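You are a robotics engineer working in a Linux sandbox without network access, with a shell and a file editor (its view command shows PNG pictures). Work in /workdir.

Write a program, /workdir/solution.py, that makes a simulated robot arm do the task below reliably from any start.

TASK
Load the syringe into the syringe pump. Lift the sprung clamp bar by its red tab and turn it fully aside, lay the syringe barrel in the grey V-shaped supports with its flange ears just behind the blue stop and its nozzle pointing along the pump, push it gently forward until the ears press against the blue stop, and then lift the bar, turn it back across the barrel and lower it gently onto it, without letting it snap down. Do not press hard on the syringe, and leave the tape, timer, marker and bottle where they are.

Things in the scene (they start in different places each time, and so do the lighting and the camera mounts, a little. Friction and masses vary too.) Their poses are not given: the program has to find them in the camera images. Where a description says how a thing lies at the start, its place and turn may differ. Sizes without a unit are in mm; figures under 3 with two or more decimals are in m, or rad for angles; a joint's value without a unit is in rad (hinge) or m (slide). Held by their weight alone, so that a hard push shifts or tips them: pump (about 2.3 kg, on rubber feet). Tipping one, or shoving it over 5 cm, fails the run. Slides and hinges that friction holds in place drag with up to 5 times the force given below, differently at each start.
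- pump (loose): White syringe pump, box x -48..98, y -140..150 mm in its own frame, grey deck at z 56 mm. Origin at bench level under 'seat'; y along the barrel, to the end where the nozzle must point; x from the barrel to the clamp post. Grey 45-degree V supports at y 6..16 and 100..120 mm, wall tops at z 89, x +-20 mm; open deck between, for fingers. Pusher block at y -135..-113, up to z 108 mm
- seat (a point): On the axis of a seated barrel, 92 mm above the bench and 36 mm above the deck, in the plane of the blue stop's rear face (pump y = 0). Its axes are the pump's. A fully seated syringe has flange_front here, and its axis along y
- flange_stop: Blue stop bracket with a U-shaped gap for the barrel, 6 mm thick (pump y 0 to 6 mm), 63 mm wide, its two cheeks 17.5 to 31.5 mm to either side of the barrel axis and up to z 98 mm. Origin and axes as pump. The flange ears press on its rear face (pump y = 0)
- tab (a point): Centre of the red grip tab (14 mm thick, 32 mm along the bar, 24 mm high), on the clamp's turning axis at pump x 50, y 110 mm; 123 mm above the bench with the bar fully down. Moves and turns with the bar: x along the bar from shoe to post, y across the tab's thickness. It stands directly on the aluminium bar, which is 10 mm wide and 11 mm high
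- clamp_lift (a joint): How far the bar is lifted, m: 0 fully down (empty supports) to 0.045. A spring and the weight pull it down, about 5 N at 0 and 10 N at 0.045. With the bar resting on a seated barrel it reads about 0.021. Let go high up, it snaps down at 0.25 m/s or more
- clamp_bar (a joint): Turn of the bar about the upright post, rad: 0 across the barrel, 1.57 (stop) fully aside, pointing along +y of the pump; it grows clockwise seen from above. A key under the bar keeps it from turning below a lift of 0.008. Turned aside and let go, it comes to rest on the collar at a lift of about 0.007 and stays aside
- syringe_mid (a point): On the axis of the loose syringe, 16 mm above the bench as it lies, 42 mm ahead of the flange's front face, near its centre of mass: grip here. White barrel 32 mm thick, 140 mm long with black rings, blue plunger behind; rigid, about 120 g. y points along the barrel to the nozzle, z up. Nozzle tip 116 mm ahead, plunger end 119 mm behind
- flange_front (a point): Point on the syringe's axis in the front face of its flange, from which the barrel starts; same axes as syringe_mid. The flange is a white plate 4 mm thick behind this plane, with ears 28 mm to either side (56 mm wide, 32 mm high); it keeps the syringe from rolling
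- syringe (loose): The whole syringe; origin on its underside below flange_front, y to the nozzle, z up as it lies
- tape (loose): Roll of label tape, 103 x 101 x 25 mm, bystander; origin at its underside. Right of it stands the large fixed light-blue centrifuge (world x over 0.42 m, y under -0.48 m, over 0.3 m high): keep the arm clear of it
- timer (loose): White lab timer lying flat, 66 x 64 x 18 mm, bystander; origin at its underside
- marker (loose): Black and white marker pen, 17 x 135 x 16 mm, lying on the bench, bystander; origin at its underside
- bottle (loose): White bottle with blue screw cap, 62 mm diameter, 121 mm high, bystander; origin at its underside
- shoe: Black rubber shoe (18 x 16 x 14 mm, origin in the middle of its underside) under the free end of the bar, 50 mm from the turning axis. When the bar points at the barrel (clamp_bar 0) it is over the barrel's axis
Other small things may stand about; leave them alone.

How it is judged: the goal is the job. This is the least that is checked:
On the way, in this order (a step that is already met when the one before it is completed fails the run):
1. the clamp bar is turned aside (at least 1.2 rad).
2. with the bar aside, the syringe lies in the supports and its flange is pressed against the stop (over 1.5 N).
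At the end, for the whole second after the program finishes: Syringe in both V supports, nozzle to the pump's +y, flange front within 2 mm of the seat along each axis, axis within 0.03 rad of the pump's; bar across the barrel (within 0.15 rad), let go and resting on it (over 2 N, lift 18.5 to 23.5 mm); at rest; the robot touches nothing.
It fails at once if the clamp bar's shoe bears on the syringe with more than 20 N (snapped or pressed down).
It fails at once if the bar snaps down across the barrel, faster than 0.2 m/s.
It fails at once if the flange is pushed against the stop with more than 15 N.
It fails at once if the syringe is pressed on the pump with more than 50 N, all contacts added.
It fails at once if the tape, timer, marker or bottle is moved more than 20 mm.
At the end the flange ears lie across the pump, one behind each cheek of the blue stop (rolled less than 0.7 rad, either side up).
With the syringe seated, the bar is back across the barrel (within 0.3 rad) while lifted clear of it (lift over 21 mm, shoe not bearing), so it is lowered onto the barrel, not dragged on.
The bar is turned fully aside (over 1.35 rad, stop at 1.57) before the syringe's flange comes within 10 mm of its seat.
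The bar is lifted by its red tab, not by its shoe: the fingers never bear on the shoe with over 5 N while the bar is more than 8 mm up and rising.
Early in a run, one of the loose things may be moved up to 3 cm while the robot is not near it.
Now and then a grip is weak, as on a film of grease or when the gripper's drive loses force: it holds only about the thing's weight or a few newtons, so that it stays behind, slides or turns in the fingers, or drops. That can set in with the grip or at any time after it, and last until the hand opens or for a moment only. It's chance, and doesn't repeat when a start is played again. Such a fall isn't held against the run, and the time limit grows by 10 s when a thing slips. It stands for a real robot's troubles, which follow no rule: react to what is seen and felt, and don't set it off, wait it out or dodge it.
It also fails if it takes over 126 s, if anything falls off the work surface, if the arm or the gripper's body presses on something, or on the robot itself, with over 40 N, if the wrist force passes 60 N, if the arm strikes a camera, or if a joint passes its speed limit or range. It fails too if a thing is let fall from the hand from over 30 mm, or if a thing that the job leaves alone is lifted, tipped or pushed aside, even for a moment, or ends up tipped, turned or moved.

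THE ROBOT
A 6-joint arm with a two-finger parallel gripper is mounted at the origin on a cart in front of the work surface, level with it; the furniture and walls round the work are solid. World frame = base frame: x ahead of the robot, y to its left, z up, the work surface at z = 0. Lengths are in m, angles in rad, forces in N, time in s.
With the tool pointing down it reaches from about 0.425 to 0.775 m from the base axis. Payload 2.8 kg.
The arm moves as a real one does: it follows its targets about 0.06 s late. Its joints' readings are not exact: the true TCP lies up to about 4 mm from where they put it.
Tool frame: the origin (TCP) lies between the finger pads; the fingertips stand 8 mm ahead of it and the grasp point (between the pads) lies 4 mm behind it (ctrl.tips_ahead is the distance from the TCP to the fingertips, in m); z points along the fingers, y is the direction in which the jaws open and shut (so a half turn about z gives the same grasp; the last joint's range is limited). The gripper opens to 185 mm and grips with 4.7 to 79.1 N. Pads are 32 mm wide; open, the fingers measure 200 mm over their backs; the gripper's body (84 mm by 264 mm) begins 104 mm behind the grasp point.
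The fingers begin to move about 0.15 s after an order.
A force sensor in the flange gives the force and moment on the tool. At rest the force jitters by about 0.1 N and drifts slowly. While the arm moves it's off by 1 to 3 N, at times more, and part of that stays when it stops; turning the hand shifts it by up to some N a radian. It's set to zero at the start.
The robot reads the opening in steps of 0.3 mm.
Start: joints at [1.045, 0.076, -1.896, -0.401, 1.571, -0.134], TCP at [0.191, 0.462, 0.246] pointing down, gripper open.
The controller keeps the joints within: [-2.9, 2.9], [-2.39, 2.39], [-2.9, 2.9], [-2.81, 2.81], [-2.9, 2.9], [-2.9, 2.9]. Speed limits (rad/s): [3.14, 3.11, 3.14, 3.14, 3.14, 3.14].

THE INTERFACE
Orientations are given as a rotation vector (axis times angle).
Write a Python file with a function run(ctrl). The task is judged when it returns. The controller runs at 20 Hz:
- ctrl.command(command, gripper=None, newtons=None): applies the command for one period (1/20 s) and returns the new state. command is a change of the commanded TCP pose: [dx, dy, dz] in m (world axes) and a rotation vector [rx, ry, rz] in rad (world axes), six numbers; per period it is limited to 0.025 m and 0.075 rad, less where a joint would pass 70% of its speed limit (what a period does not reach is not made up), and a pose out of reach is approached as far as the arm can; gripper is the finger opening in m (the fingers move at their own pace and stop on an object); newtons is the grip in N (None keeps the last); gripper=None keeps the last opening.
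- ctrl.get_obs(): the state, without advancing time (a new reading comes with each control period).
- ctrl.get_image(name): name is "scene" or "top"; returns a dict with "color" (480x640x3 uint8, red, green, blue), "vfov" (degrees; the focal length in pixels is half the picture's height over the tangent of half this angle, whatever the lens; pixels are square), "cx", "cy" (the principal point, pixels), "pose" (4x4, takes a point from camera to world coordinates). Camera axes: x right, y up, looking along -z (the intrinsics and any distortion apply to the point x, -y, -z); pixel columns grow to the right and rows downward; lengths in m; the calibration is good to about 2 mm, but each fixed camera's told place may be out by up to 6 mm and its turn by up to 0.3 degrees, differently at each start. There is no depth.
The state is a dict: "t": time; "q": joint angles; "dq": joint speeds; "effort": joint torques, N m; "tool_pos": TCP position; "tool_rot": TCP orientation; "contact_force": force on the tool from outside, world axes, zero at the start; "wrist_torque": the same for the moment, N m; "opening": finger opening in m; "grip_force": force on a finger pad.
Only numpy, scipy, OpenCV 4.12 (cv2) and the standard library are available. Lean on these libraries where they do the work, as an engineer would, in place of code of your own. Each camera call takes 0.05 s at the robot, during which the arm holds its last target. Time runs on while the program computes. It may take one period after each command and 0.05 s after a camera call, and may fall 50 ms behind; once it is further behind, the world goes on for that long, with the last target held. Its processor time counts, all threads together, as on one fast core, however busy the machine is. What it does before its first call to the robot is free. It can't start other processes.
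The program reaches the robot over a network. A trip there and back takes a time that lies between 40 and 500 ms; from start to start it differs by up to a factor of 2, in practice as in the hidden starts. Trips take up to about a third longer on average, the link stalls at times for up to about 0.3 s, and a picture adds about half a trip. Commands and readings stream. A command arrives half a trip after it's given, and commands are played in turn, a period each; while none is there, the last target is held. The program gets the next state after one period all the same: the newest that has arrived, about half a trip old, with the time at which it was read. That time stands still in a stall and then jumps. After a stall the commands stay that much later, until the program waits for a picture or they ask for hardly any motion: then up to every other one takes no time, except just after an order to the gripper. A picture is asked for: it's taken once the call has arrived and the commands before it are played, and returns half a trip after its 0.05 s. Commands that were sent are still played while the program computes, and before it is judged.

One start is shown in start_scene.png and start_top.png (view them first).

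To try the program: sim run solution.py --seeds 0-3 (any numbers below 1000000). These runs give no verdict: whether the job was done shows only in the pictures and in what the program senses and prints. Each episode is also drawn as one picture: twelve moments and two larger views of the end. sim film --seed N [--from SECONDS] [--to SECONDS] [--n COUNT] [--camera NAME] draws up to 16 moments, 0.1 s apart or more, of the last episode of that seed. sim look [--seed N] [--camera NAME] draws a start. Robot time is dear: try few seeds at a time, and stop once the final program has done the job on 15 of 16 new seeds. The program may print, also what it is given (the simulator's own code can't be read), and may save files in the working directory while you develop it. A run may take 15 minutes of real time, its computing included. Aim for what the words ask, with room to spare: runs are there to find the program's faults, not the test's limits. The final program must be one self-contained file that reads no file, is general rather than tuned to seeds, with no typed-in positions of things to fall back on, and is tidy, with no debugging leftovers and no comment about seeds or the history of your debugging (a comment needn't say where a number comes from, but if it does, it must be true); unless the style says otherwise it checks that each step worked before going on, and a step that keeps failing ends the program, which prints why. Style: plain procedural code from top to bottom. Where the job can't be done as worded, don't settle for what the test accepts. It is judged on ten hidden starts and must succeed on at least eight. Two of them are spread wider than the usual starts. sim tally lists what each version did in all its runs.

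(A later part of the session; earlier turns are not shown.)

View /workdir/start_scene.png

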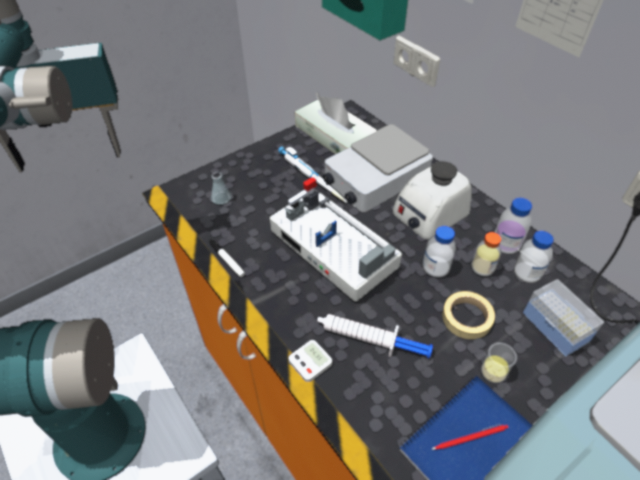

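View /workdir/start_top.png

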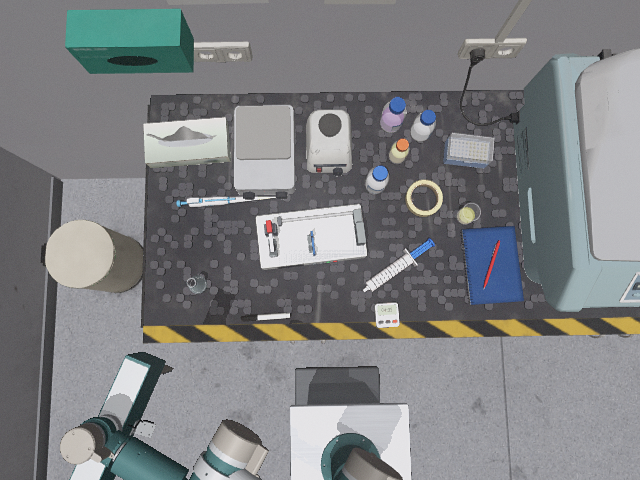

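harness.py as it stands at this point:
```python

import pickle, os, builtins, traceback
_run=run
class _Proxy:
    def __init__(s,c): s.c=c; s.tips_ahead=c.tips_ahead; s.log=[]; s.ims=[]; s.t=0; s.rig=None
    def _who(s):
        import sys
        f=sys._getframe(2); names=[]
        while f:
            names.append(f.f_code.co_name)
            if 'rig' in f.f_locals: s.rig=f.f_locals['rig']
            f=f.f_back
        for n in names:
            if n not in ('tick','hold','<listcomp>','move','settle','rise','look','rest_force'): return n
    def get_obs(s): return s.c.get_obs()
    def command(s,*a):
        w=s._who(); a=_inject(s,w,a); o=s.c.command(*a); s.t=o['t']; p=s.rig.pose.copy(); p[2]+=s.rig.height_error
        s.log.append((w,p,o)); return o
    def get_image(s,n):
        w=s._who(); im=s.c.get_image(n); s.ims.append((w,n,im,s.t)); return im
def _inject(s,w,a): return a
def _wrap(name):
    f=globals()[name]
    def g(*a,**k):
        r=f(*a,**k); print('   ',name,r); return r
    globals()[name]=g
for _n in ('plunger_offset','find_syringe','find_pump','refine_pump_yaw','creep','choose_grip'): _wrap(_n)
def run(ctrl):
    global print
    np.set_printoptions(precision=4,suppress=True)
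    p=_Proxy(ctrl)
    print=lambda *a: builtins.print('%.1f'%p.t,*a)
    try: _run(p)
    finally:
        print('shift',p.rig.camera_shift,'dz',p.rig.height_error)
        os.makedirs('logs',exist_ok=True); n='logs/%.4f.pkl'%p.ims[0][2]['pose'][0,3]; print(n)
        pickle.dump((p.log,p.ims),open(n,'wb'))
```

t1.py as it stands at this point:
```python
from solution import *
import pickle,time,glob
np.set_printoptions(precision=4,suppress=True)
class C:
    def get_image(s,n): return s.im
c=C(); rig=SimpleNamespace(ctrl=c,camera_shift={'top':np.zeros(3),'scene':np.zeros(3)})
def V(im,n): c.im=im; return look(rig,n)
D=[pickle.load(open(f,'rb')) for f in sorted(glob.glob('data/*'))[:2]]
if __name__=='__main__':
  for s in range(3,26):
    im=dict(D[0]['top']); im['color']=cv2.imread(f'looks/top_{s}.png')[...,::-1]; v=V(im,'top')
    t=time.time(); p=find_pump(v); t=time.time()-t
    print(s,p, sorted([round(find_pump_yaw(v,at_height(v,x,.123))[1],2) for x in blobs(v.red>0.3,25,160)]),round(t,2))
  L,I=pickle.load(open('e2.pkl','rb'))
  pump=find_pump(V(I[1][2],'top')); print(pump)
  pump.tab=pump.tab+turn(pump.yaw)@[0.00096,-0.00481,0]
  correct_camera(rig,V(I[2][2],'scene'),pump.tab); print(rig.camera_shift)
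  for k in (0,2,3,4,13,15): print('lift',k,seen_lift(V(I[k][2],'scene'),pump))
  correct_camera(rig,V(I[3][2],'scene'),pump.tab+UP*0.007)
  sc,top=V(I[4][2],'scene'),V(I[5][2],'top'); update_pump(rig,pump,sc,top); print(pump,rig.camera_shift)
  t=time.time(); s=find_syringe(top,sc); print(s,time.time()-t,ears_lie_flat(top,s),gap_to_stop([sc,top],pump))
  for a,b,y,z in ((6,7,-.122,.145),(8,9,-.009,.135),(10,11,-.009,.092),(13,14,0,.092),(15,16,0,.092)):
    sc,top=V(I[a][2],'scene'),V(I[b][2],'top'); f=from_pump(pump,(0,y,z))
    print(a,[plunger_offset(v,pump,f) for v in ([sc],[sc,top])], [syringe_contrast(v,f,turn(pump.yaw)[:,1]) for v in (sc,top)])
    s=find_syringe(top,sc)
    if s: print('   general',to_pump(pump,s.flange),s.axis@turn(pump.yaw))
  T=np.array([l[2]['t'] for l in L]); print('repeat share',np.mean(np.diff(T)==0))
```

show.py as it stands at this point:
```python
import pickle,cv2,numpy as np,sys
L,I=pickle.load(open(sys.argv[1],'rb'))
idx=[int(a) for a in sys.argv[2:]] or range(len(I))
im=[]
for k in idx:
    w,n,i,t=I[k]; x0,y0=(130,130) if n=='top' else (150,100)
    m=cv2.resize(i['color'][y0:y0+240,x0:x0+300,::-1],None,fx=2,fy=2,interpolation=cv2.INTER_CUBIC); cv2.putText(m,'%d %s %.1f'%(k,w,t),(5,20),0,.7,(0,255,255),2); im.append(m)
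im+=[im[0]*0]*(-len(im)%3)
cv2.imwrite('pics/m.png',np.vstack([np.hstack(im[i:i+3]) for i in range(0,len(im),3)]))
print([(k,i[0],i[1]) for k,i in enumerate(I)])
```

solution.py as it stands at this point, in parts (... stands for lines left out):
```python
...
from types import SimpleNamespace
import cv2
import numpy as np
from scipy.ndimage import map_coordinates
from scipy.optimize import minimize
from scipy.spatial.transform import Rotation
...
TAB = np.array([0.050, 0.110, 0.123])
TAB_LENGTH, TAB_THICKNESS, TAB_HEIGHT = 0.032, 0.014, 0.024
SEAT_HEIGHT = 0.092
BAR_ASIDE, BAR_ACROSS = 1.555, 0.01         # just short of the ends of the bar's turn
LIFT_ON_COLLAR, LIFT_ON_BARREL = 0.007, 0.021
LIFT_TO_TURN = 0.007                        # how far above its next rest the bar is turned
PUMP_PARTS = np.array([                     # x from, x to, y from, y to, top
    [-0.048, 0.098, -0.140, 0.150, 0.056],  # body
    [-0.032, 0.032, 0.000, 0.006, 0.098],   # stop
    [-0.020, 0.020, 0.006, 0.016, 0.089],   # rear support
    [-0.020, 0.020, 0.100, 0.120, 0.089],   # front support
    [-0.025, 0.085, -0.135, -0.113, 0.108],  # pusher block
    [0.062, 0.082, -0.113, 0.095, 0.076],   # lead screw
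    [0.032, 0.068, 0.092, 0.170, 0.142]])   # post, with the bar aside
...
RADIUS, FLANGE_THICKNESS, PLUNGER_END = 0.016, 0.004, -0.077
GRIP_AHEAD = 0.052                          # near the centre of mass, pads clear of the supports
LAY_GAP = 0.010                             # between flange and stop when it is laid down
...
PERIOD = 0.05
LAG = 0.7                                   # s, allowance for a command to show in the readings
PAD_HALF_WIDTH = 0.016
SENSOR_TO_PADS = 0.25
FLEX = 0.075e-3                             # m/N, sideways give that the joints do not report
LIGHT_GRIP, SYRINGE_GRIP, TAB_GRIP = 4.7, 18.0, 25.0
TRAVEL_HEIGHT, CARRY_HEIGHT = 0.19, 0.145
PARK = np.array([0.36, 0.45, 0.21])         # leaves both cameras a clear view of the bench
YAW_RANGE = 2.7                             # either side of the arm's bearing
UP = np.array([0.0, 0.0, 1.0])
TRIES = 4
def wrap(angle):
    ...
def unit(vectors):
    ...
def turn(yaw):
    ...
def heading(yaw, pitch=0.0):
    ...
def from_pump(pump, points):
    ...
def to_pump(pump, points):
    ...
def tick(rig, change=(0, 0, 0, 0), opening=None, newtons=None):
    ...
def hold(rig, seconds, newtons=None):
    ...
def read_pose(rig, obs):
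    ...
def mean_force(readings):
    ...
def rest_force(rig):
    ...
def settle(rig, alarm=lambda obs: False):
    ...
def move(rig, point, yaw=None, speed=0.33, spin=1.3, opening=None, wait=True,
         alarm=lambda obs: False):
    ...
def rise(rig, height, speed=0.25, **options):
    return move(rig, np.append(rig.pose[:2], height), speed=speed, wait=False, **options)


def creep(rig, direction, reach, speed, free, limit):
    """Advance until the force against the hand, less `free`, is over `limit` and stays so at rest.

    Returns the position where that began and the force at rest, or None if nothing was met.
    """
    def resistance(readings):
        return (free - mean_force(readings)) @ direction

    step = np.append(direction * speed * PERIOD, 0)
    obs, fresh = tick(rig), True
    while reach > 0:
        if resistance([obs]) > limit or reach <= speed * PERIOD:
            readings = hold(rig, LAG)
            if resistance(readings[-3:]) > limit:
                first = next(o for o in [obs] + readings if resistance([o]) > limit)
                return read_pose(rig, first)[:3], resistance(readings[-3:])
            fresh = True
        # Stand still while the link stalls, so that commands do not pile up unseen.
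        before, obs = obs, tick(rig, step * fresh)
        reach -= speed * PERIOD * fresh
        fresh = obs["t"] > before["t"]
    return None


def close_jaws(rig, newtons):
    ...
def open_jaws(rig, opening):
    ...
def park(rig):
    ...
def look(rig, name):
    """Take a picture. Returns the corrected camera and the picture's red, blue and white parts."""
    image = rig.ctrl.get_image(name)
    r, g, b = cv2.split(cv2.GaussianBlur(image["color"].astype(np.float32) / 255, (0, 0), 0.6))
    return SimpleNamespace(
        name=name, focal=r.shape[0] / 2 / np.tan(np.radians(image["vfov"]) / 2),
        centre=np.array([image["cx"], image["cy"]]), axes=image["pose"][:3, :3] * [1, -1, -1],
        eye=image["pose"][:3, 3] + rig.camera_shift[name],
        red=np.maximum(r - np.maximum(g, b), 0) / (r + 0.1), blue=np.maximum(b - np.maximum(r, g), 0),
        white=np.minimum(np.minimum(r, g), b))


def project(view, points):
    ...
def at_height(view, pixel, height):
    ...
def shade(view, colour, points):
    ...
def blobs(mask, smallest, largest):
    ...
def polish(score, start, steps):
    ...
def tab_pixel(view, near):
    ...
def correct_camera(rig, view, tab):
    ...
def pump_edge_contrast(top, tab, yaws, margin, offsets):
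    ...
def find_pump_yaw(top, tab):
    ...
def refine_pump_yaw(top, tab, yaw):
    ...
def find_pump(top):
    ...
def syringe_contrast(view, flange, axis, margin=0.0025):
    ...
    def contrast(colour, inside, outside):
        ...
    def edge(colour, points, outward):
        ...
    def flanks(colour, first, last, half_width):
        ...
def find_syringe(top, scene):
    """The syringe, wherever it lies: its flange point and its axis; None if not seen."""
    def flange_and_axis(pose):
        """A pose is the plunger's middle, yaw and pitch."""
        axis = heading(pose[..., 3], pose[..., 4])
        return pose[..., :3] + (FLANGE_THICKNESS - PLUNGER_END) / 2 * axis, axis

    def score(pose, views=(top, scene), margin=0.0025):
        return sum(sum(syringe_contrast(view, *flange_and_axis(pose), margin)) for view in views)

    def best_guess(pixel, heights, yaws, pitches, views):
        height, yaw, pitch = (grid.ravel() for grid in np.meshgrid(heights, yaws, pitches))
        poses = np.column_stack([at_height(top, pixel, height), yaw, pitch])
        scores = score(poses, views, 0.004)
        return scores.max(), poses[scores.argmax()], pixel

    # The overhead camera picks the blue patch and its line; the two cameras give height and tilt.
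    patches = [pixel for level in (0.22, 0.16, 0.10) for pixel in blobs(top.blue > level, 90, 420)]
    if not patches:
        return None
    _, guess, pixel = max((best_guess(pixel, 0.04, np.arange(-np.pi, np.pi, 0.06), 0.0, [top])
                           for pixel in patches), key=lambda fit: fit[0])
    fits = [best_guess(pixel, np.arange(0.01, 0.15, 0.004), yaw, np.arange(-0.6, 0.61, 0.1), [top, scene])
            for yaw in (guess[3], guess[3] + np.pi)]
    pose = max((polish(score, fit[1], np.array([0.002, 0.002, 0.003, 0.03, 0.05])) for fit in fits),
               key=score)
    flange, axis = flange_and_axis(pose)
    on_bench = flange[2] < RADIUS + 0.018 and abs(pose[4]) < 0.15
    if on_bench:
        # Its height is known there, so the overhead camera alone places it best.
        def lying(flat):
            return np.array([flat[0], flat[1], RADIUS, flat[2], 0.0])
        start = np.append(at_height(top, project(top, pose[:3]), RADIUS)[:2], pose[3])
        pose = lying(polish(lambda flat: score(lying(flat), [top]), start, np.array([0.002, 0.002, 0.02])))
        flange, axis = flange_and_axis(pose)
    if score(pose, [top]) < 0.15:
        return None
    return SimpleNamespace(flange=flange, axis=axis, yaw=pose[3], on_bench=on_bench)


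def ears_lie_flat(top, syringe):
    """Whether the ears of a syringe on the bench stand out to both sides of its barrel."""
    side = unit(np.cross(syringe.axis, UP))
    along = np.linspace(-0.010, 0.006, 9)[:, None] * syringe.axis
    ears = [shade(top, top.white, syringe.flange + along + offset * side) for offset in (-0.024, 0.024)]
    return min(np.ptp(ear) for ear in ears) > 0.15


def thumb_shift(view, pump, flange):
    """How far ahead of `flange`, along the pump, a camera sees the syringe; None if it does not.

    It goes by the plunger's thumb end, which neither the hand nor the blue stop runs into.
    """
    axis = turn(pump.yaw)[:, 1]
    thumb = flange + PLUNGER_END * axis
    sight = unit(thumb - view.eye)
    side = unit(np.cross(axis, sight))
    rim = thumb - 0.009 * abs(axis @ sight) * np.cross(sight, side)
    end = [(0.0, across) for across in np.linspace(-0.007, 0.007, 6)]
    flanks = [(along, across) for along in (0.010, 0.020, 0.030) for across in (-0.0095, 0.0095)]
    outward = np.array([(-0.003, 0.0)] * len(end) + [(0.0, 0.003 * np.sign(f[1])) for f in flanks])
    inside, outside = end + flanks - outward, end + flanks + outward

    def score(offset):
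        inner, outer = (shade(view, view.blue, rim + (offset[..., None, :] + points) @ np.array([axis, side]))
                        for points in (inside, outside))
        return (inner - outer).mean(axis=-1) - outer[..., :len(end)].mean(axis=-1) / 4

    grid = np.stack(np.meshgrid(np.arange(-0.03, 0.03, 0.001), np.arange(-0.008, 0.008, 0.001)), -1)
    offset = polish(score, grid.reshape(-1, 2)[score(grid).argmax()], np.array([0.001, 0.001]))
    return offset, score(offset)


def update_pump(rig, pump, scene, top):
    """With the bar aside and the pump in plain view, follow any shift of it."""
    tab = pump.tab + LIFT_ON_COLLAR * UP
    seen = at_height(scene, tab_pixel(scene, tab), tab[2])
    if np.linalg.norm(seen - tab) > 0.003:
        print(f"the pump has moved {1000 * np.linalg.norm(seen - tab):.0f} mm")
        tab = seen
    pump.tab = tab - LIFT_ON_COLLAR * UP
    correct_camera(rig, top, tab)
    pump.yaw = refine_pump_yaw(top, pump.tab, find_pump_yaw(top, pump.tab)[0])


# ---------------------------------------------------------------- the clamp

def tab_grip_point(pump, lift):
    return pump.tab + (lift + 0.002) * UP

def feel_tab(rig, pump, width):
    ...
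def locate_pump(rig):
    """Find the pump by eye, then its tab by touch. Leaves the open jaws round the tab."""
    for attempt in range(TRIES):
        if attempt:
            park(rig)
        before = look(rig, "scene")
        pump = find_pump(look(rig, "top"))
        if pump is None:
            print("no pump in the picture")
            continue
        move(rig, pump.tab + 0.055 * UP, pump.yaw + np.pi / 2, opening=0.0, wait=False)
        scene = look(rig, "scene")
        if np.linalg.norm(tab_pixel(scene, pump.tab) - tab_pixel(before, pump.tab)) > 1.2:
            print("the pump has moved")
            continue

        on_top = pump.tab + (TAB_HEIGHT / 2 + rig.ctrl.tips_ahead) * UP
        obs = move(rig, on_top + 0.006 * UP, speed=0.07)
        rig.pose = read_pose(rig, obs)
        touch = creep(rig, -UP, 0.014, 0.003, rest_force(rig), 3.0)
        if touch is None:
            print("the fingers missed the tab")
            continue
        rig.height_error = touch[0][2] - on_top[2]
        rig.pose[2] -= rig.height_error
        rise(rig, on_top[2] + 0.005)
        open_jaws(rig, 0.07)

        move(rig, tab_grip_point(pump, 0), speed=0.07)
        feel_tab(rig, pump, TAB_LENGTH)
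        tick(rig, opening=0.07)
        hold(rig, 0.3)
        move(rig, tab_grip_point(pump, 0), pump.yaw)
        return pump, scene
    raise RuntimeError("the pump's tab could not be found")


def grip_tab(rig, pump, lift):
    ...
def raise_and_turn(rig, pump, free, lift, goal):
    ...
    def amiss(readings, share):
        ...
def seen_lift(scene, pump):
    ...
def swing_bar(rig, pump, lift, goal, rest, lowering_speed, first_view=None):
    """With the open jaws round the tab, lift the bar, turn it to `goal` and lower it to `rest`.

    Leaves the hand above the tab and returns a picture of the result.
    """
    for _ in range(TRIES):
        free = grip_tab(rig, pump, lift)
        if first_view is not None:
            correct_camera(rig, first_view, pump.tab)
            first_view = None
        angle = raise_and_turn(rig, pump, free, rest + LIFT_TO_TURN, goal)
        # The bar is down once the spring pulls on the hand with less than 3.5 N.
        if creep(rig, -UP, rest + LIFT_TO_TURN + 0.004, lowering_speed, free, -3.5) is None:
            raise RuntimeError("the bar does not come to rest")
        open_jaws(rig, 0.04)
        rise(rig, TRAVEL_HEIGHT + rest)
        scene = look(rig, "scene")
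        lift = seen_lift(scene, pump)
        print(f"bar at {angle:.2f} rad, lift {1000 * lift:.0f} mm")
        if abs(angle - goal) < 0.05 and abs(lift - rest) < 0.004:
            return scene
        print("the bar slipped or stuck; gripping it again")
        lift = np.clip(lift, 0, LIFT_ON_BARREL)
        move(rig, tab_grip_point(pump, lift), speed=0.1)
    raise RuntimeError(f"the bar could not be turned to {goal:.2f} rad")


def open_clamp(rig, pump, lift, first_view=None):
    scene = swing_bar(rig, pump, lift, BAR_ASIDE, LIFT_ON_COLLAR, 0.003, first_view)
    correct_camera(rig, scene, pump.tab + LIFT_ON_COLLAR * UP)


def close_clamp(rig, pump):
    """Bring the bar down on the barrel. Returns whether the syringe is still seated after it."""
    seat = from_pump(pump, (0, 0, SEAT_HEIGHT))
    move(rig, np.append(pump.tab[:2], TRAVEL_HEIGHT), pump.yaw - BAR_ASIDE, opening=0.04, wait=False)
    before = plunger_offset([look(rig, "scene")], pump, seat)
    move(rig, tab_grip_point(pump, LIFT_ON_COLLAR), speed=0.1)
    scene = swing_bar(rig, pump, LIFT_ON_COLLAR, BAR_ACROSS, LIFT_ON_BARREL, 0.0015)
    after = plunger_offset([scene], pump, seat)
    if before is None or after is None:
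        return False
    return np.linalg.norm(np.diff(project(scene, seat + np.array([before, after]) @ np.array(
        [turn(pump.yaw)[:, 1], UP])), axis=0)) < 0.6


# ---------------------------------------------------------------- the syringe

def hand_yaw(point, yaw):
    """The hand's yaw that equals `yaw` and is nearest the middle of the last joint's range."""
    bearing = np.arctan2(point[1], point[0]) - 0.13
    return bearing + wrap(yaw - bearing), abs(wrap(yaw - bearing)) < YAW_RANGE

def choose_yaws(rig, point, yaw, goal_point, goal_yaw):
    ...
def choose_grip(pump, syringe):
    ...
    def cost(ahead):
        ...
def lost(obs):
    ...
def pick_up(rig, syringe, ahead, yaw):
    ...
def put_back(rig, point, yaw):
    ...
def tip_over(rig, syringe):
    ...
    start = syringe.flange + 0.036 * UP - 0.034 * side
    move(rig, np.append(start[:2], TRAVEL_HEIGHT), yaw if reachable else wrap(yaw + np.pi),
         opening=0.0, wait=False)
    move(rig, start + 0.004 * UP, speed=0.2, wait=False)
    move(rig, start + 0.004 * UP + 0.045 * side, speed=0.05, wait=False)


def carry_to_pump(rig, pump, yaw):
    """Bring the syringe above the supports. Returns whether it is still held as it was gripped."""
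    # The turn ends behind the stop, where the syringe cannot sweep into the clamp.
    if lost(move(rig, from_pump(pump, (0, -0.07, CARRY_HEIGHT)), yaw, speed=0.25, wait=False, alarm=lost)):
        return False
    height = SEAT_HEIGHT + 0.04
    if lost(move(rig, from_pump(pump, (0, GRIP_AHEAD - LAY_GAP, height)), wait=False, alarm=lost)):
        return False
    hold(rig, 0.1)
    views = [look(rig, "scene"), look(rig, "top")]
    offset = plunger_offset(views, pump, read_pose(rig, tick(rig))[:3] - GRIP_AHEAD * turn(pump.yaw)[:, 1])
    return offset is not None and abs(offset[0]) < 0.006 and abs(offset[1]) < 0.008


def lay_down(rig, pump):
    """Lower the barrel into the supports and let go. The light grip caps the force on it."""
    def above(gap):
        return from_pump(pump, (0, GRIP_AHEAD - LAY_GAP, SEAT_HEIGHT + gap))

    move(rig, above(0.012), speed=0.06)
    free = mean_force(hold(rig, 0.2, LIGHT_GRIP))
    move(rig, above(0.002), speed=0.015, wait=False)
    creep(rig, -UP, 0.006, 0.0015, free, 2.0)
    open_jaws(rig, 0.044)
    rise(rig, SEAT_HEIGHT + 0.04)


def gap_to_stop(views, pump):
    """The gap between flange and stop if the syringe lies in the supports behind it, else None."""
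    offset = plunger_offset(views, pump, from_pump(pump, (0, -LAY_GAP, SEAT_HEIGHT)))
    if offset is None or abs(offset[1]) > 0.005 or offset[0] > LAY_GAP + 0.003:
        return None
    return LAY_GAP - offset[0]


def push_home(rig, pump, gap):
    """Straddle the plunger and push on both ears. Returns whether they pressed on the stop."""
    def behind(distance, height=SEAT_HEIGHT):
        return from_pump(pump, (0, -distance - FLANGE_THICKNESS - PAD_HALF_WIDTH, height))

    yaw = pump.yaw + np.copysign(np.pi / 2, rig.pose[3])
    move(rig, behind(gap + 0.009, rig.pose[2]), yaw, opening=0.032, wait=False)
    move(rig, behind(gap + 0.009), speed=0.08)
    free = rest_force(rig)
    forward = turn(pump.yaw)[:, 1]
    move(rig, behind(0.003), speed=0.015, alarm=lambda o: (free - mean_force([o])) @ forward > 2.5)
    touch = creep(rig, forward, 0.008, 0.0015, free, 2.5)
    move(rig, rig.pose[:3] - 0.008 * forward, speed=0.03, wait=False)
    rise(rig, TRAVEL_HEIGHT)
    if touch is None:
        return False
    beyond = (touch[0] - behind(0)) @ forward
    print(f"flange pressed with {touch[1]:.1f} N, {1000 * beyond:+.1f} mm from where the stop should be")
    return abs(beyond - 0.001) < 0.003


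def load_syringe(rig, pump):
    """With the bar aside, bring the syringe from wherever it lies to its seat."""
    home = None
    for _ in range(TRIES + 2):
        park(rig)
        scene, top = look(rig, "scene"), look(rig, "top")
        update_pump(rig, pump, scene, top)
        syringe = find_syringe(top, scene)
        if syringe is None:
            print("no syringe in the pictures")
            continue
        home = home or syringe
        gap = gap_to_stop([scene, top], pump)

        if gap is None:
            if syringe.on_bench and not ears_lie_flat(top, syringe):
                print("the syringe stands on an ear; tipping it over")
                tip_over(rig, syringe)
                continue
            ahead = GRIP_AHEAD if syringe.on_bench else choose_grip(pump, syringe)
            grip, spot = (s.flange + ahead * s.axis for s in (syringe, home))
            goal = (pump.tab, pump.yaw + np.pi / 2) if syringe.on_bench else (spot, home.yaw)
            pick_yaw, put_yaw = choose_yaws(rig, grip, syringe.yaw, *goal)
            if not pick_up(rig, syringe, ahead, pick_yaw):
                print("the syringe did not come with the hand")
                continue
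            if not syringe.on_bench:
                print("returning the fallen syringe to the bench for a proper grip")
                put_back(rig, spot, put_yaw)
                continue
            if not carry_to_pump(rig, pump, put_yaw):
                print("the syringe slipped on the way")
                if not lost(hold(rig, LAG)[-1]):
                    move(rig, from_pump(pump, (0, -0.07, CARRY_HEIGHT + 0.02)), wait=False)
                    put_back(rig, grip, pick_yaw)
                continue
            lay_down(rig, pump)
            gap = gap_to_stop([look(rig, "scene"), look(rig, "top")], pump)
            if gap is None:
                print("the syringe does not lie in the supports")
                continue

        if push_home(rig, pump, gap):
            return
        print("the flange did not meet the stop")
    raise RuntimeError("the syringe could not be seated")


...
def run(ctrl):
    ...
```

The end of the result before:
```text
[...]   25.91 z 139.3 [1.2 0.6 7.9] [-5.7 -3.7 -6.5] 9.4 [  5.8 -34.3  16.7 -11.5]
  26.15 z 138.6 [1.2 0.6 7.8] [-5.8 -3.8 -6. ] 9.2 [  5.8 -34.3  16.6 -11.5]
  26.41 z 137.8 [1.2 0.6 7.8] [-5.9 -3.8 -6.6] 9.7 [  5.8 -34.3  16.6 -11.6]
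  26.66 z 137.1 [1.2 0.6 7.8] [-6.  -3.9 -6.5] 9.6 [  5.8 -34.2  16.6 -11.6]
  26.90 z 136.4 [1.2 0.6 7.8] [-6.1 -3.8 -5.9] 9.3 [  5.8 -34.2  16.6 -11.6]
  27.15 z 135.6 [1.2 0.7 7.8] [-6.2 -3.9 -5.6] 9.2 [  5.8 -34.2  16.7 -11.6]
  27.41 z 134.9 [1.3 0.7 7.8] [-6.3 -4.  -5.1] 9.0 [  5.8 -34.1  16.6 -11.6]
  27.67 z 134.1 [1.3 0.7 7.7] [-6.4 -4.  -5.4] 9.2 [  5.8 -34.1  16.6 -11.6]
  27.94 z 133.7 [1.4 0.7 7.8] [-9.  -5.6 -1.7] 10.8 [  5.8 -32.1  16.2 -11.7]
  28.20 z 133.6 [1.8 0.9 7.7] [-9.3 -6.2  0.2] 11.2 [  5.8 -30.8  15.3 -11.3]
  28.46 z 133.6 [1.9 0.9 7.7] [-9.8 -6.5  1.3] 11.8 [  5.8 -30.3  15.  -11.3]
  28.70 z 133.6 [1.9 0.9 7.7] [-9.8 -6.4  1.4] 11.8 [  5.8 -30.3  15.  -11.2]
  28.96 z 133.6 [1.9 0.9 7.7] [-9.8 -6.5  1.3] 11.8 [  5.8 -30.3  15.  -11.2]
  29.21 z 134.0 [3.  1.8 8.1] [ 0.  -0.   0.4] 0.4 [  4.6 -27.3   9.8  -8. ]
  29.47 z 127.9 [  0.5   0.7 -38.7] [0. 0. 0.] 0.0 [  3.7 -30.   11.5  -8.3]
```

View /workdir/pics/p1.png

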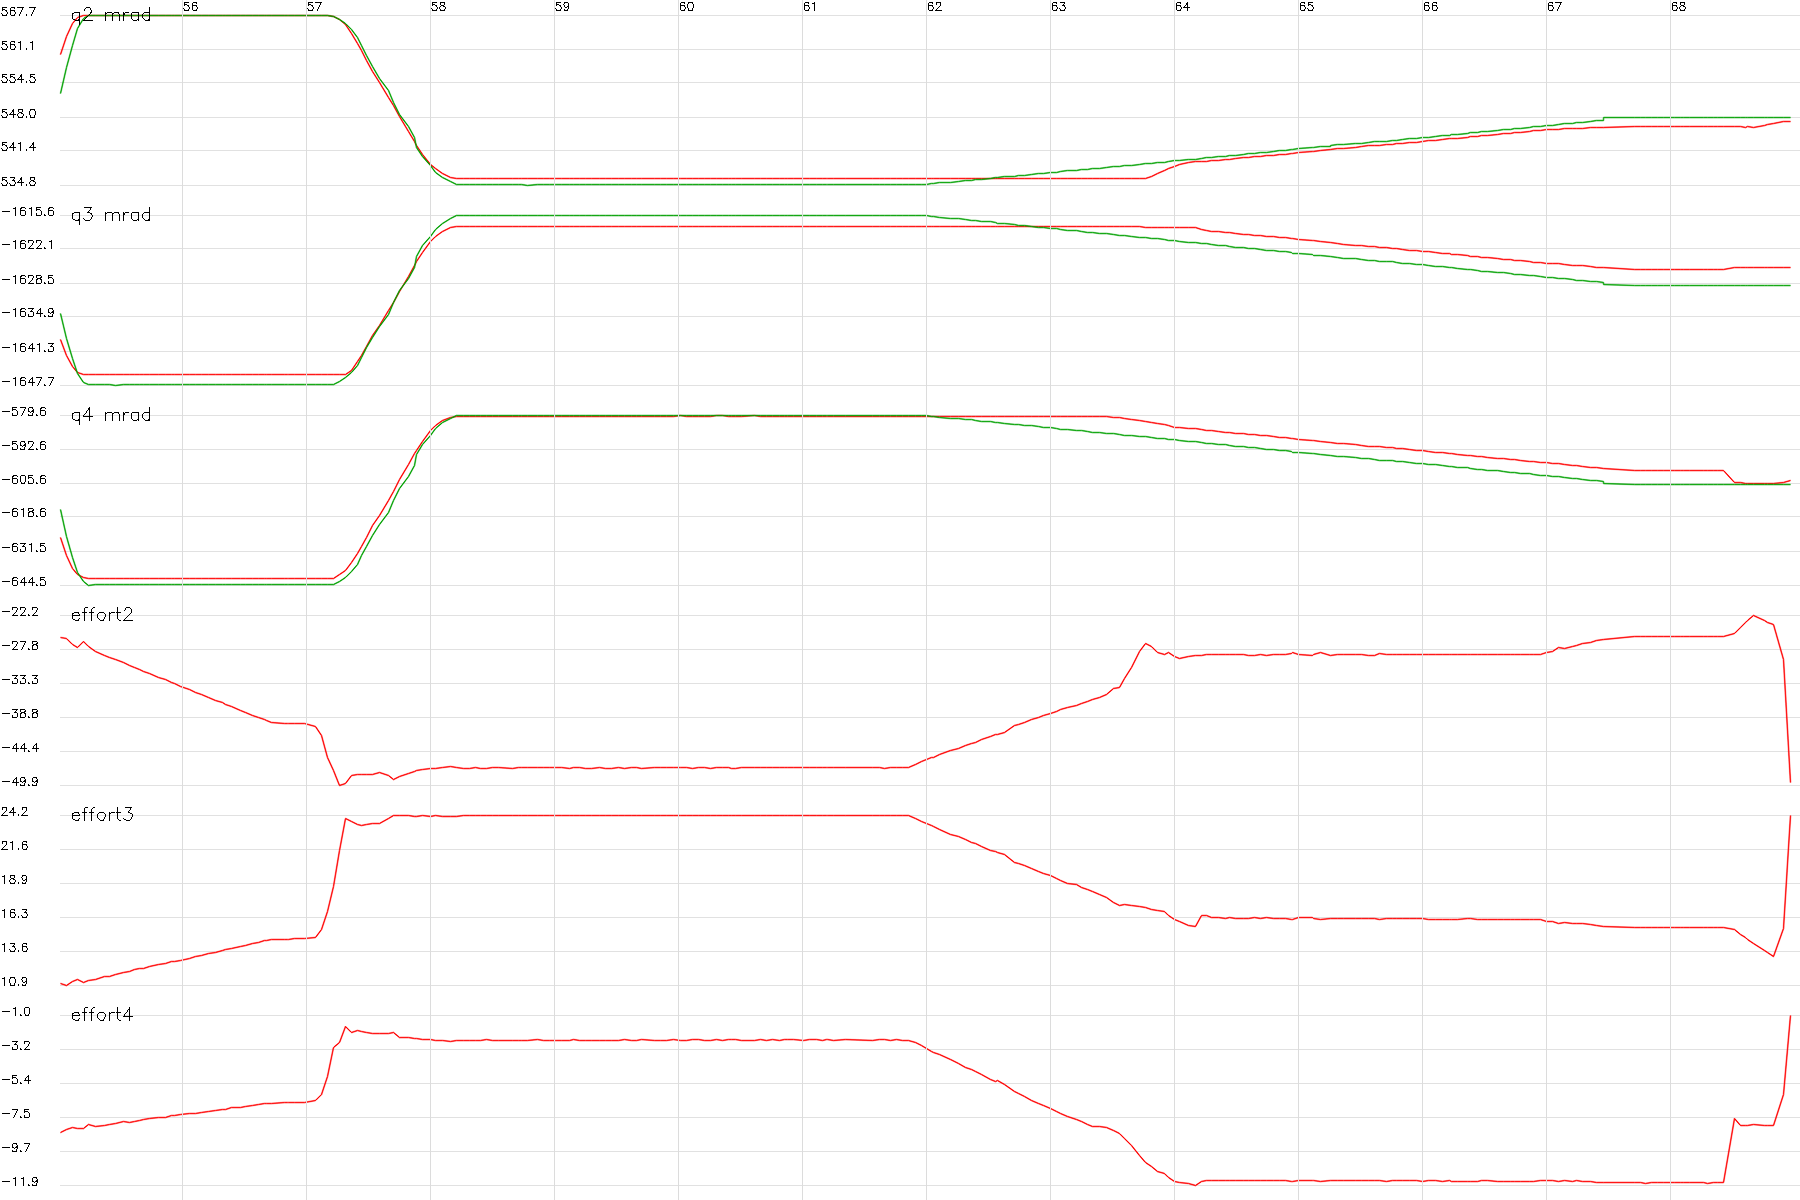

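```bash
cd /workdir; python3 - <<'E'
s=open('solution.py').read()
def rep(a,b,n=1):
    global s
    assert s.count(a)>=1,a
    s=s.replace(a,b)
def cut(a,b,new):
    global s
    i=s.index(a); j=s.index(b,i); s=s[:i]+new+s[j:]
rep('''        red=np.maximum(r - np.maximum(g, b), 0) / (r + 0.1), blue=np.maximum(b - np.maximum(r, g), 0),
''','''        red=np.maximum(r - np.maximum(g, b), 0) / (r + 0.1),
        blue=np.maximum(b - np.maximum(r, g), 0) / (b + 0.1),
''')
cut('def thumb_shift','def update_pump','''def thumb_shift(view, pump, flange):
    """How far ahead of `flange`, along the pump, a camera sees the syringe; None if it does not.

    It goes by the plunger's thumb end, which is clear of both the hand and the blue stop.
    """
    axis = turn(pump.yaw)[:, 1]
    thumb = flange + PLUNGER_END * axis
    sight = unit(thumb - view.eye)
    plane = np.array([axis, unit(np.cross(axis, sight))])
    rim = thumb - 0.011 * abs(axis @ sight) * np.cross(sight, plane[1])
    end = [(0.0, across) for across in np.linspace(-0.006, 0.006, 6)]
    flanks = [(along, side * 0.011) for along in (0.012, 0.020, 0.028) for side in (-1, 1)]
    outline = np.array(end + flanks)
    outward = 0.004 * np.array([(-1, 0)] * len(end) + [(0, -1), (0, 1)] * 3)

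    def score(offset):
        inside, outside = (shade(view, view.blue, rim + (offset[..., None, :] + points) @ plane)
                           for points in (outline - outward, outline + outward))
        return (inside - outside).mean(axis=-1) - outside[..., :len(end)].mean(axis=-1) / 2

    grid = np.stack(np.meshgrid(np.arange(-0.03, 0.03, 0.001), np.arange(-0.01, 0.01, 0.001)), -1)
    offset = polish(score, grid.reshape(-1, 2)[score(grid).argmax()], np.array([0.001, 0.001]))
    return offset[0] if score(offset) > 0.12 and abs(offset[1]) < 0.009 else None


def syringe_shift(scene, top, pump, flange):
    """How far ahead of `flange` the syringe is; None unless it is in line and at that height.

    A wrong height looks like a shift to the scene camera only. The arm may hide it from the other.
    """
    oblique, overhead = thumb_shift(scene, pump, flange), thumb_shift(top, pump, flange)
    if oblique is None or overhead is None:
        return oblique
    return overhead if abs(oblique - overhead) < 0.008 else None


''')
rep('''    Returns the position where that began and the force at rest, or None if nothing was met.
    """''','''    Returns None if nothing was met, else the hand's position where that began and where it
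    ended, and the force at rest.
    """''')
rep('''                return read_pose(rig, first)[:3], resistance(readings[-3:])
''','''                return SimpleNamespace(first=read_pose(rig, first)[:3], last=read_pose(rig, readings[-1])[:3],
                                       force=mean_force(readings[-3:]) - free)
''')
rep("touch[0][2] - on_top[2]","touch.first[2] - on_top[2]")
rep('''        if creep(rig, -UP, rest + LIFT_TO_TURN + 0.004, lowering_speed, free, -3.5) is None:
            raise RuntimeError("the bar does not come to rest")
''','''        down = creep(rig, -UP, rest + LIFT_TO_TURN + 0.014, lowering_speed, free, -3.5)
        if down is None:
            raise RuntimeError("the bar does not come to rest")
        # The loaded arm strays sideways a little and can take the pump with it.
        pump.tab[:2] = (down.last + FLEX * down.force)[:2]
''')
cut('def close_clamp','# ---------------------------------------------------------------- the syringe','''def close_clamp(rig, pump):
    """Bring the bar down on the barrel. Returns whether the syringe is still seated after it."""
    def shifts(scene):
        seat = from_pump(pump, (0, 0, SEAT_HEIGHT))
        return [thumb_shift(view, pump, seat) for view in (scene, look(rig, "top"))]

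    move(rig, np.append(pump.tab[:2], TRAVEL_HEIGHT), pump.yaw - BAR_ASIDE, opening=0.04, wait=False)
    before = shifts(look(rig, "scene"))
    move(rig, tab_grip_point(pump, LIFT_ON_COLLAR), speed=0.1)
    after = shifts(swing_bar(rig, pump, LIFT_ON_COLLAR, BAR_ACROSS, LIFT_ON_BARREL, 0.0015))
    return any(abs(a - b) < 0.002 for a, b in zip(after, before) if a is not None and b is not None)


''')
cut('def carry_to_pump','def push_home','''def carry_to_pump(rig, pump, yaw):
    """Bring the syringe over the pump's rear end, where its turn cannot sweep into the clamp.

    Returns how far ahead of the flange it is seen to be held, or None if it has slipped.
    """
    if lost(move(rig, from_pump(pump, (0, -0.07, CARRY_HEIGHT)), yaw, speed=0.25, wait=False, alarm=lost)):
        return None
    hold(rig, 0.1)
    scene, top = look(rig, "scene"), look(rig, "top")
    obs = tick(rig)
    shift = syringe_shift(scene, top, pump, read_pose(rig, obs)[:3] - GRIP_AHEAD * turn(pump.yaw)[:, 1])
    if lost(obs) or shift is None or not -0.015 < shift < 0.008:
        return None
    return GRIP_AHEAD - shift


def lay_down(rig, pump, ahead):
    """Lower the barrel into the supports and let go. The light grip caps the force on it."""
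    def above(gap):
        return from_pump(pump, (0, ahead - LAY_GAP, SEAT_HEIGHT + gap))

    if lost(move(rig, above(0.04), speed=0.2, wait=False, alarm=lost)) \\
            or lost(move(rig, above(0.016), speed=0.06, alarm=lost)):
        return False
    free = mean_force(hold(rig, 0.2, LIGHT_GRIP))
    move(rig, above(0.002), speed=0.02, wait=False)
    creep(rig, -UP, 0.006, 0.0015, free, 2.0)
    open_jaws(rig, 0.046)
    rise(rig, SEAT_HEIGHT + 0.04)
    return True


def gap_to_stop(scene, top, pump):
    """The gap between flange and stop if the syringe lies in the supports behind it, else None."""
    shift = syringe_shift(scene, top, pump, from_pump(pump, (0, -LAY_GAP, SEAT_HEIGHT)))
    return None if shift is None or shift > LAY_GAP + 0.004 else LAY_GAP - shift


''')
rep('''    beyond = (touch[0] - behind(0)) @ forward
    print(f"flange pressed with {touch[1]:.1f} N, {1000 * beyond:+.1f} mm from where the stop should be")
    return abs(beyond - 0.001) < 0.003
''','''    beyond = (touch.first - behind(0)) @ forward
    print(f"flange pressed with {-touch.force @ forward:.1f} N, {1000 * beyond:+.1f} mm from the expected place")
    return abs(beyond) < 0.0035
''')
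rep("gap = gap_to_stop([scene, top], pump)","gap = None if syringe.on_bench else gap_to_stop(scene, top, pump)")
rep('''            if not carry_to_pump(rig, pump, put_yaw):
                print("the syringe slipped on the way")
                if not lost(hold(rig, LAG)[-1]):
                    move(rig, from_pump(pump, (0, -0.07, CARRY_HEIGHT + 0.02)), wait=False)
                    put_back(rig, grip, pick_yaw)
                continue
            lay_down(rig, pump)
            gap = gap_to_stop([look(rig, "scene"), look(rig, "top")], pump)
''','''            ahead = carry_to_pump(rig, pump, put_yaw)
            if ahead is None or not lay_down(rig, pump, ahead):
                print("the syringe slipped on the way")
                if not lost(tick(rig)):
                    put_back(rig, grip, pick_yaw)
                continue
            gap = gap_to_stop(look(rig, "scene"), look(rig, "top"), pump)
''')
rep("(0.22, 0.16, 0.10)","(0.26, 0.20, 0.14)")
open('solution.py','w').write(s)
h=open('harness.py').read().replace("'plunger_offset'","'thumb_shift'"); open('harness.py','w').write(h)
E
sed -i 's/return offset\[0\] if score(offset) > 0.12 and abs(offset\[1\]) < 0.009 else None/return offset, score(offset)/' <(echo) 2>/dev/null
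sed 's/return offset\[0\] if score(offset) > 0.12 and abs(offset\[1\]) < 0.009 else None/return offset, score(offset)/' solution.py > solx.py; sed -i 's/from solution import/from solx import/' t1.py; python3 t3.py
cat > t7.py <<'E'
from t1 import *
out=[];cl=[]
for f in sorted(glob.glob('looks2/*'))+[f'looks/top_{s}.png' for s in range(3,26)]:
    im=dict(D[0]['top']); im['color']=cv2.imread(f)[...,::-1]; v=V(im,'top')
    p=find_pump(v); s=find_syringe(v,v) ; 
    if s is None or p is None: print(f,'MISS',p,s); continue
    fl=at_height(v,project(v,s.flange),.016); fl2=at_height(v,project(v,s.flange+0.1*s.axis),.016); a=unit(fl2-fl); sd=np.cross(a,UP)
    X,Y=np.meshgrid(np.arange(-.1,.18,.001),np.arange(-.07,.07,.001))
    P=fl+X[...,None]*a+Y[...,None]*sd; uv=project(v,P).astype(np.float32)
    m=cv2.remap(np.ascontiguousarray(im['color'][...,::-1]),uv[...,0],uv[...,1],cv2.INTER_LINEAR)
    w=shade(v,v.white,P); ob=(w>0.62)&(X>0.03)&(X<0.074)&(abs(Y)>0.021)
    c=abs(Y[ob]).min() if ob.any() else .07
    s2=SimpleNamespace(flange=fl,axis=a)
    side=sd; along = np.linspace(-0.010, 0.006, 9)[:, None] * a
    e=min(np.ptp(shade(v, v.white, fl + along + o * side)) for o in (-0.024, 0.024))
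    cl.append((c,e,shade(v,v.blue,P[60:80,35:85]).mean(),sum(syringe_contrast(v,fl,a)),find_pump_yaw(v,p.tab)[1]))
    for y in (-1,1): cv2.rectangle(m,(136,70+y*27),(168,70+y*35),(0,0,255))
    out.append(m)
cl=np.array(cl); print(np.sort(cl,0)[:6]); print(np.sort(cl,0)[-3:])
o=np.argsort(cl[:,0]); out=[out[i] for i in o]+[out[0]*0]*6
cv2.imwrite('pics/m.png',np.vstack([np.hstack(out[i:i+7]) for i in range(0,len(o),7)]))
E
python3 t7.py
```

View /workdir/pics/m.png

```text
0.0990
 top [ 0.5866 -0.1146] -1.6144 scene [ 0.5839 -0.1113 -1.6142] plunger blue [0.3445]
    carry_to_pump scene (array([-0.0027,  0.0082]), np.float32(0.30226383))
    carry_to_pump top (array([-0.0019,  0.0053]), np.float32(0.35844436))
 top [ 0.5808 -0.1144] -1.6162 scene [ 0.5788 -0.111  -1.6239] plunger blue [0.3607]
    carry_to_pump scene (array([-0.0022,  0.0078]), np.float32(0.30171236))
    carry_to_pump top (array([-0.0015,  0.0046]), np.float32(0.36203206))
 top [ 0.576  -0.1141] -1.6306 scene [ 0.5736 -0.1105 -1.6293] plunger blue [0.3399]
    carry_to_pump scene (array([-0.0022,  0.0082]), np.float32(0.3053909))
    carry_to_pump top (array([-0.0013,  0.0055]), np.float32(0.36207864))
 top [ 0.5718 -0.1138] -1.6492 scene [ 0.5697 -0.1095 -1.6527] plunger blue [0.3614]
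0.1150
 top [ 0.461 -0.11 ] -2.7343 scene [ 0.4649 -0.1119 -2.724 ] plunger blue [0.2949]
    carry_to_pump scene (array([-0.0045,  0.0041]), np.float32(0.22139081))
    carry_to_pump top (array([-0.0036,  0.0033]), np.float32(0.28022602))
 top [ 0.4597 -0.1071] -2.7425 scene [ 0.4637 -0.1095 -2.7393] plunger blue [0.3006]
    carry_to_pump scene (array([-0.0047,  0.0042]), np.float32(0.23211828))
    carry_to_pump top (array([-0.004 ,  0.0033]), np.float32(0.28046635))
 top [ 0.4593 -0.1053] -2.7601 scene [ 0.4638 -0.1074 -2.7536] plunger blue [0.2875]
 top [ 0.4571 -0.1006] -2.7733 scene [ 0.4612 -0.1027 -2.766 ] plunger blue [0.2845]
    carry_to_pump scene (array([-0.0046,  0.0041]), np.float32(0.23083273))
    carry_to_pump top (array([-0.004 ,  0.0033]), np.float32(0.2832644))
 top [ 0.4553 -0.0983] -2.7872 scene [ 0.4603 -0.1006 -2.7814] plunger blue [0.2703]
    carry_to_pump scene (array([-0.0051,  0.0045]), np.float32(0.23218243))
    carry_to_pump top (array([-0.004 ,  0.0033]), np.float32(0.2822981))
0.1085
 top [ 0.5579 -0.1658] 2.5522 scene [ 0.5587 -0.1638  2.5512] plunger blue [0.307]
    carry_to_pump scene (array([0.0057, 0.0011]), np.float32(0.30821282))
    carry_to_pump top (array([0.0025, 0.0017]), np.float32(0.2948767))
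    load_syringe scene (array([0.0044, 0.0013]), np.float32(0.3337154))
    load_syringe top (array([0.0007, 0.0004]), np.float32(0.28374064))
    close_clamp scene (array([0.0018, 0.0015]), np.float32(0.31902248))
    swing_bar scene (array([0.0024, 0.0017]), np.float32(0.33691877))
4 [(array([-0.03, -0.01]), np.float32(0.0)), (array([-0.0223,  0.0103]), np.float32(0.0063477643))]
6 [(array([-0.0043,  0.0019]), np.float32(0.34104782)), (array([-0.0016,  0.0014]), np.float32(0.30805197))]
8 [(array([0.0024, 0.0025]), np.float32(0.34188715)), (array([-0.0011,  0.0013]), np.float32(0.30690825))]
10 [(array([0.0012, 0.0016]), np.float32(0.31538397)), (array([-0.0011, -0.002 ]), np.float32(0.15135756))]
13 [(array([0.0009, 0.0014]), np.float32(0.32329652)), (array([0.0008, 0.0006]), np.float32(0.31114015))]
15 [(array([0.002 , 0.0017]), np.float32(0.30554864)), (array([0.0008, 0.0001]), np.float32(0.3081654))]
[[0.053  0.2497 0.2088 0.4352 0.5279]
 [0.053  0.2737 0.224  0.455  0.5975]
 [0.054  0.2773 0.2564 0.4613 0.6063]
 [0.059  0.2872 0.2573 0.5041 0.6092]
 [0.06   0.2924 0.2631 0.5164 0.6183]
 [0.062  0.3044 0.2682 0.5168 0.6279]]
[[0.07   0.5746 0.3556 0.6869 0.864 ]
 [0.07   0.5808 0.3583 0.6885 0.8647]
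 [0.07   0.5894 0.3644 0.7004 0.8709]]
```

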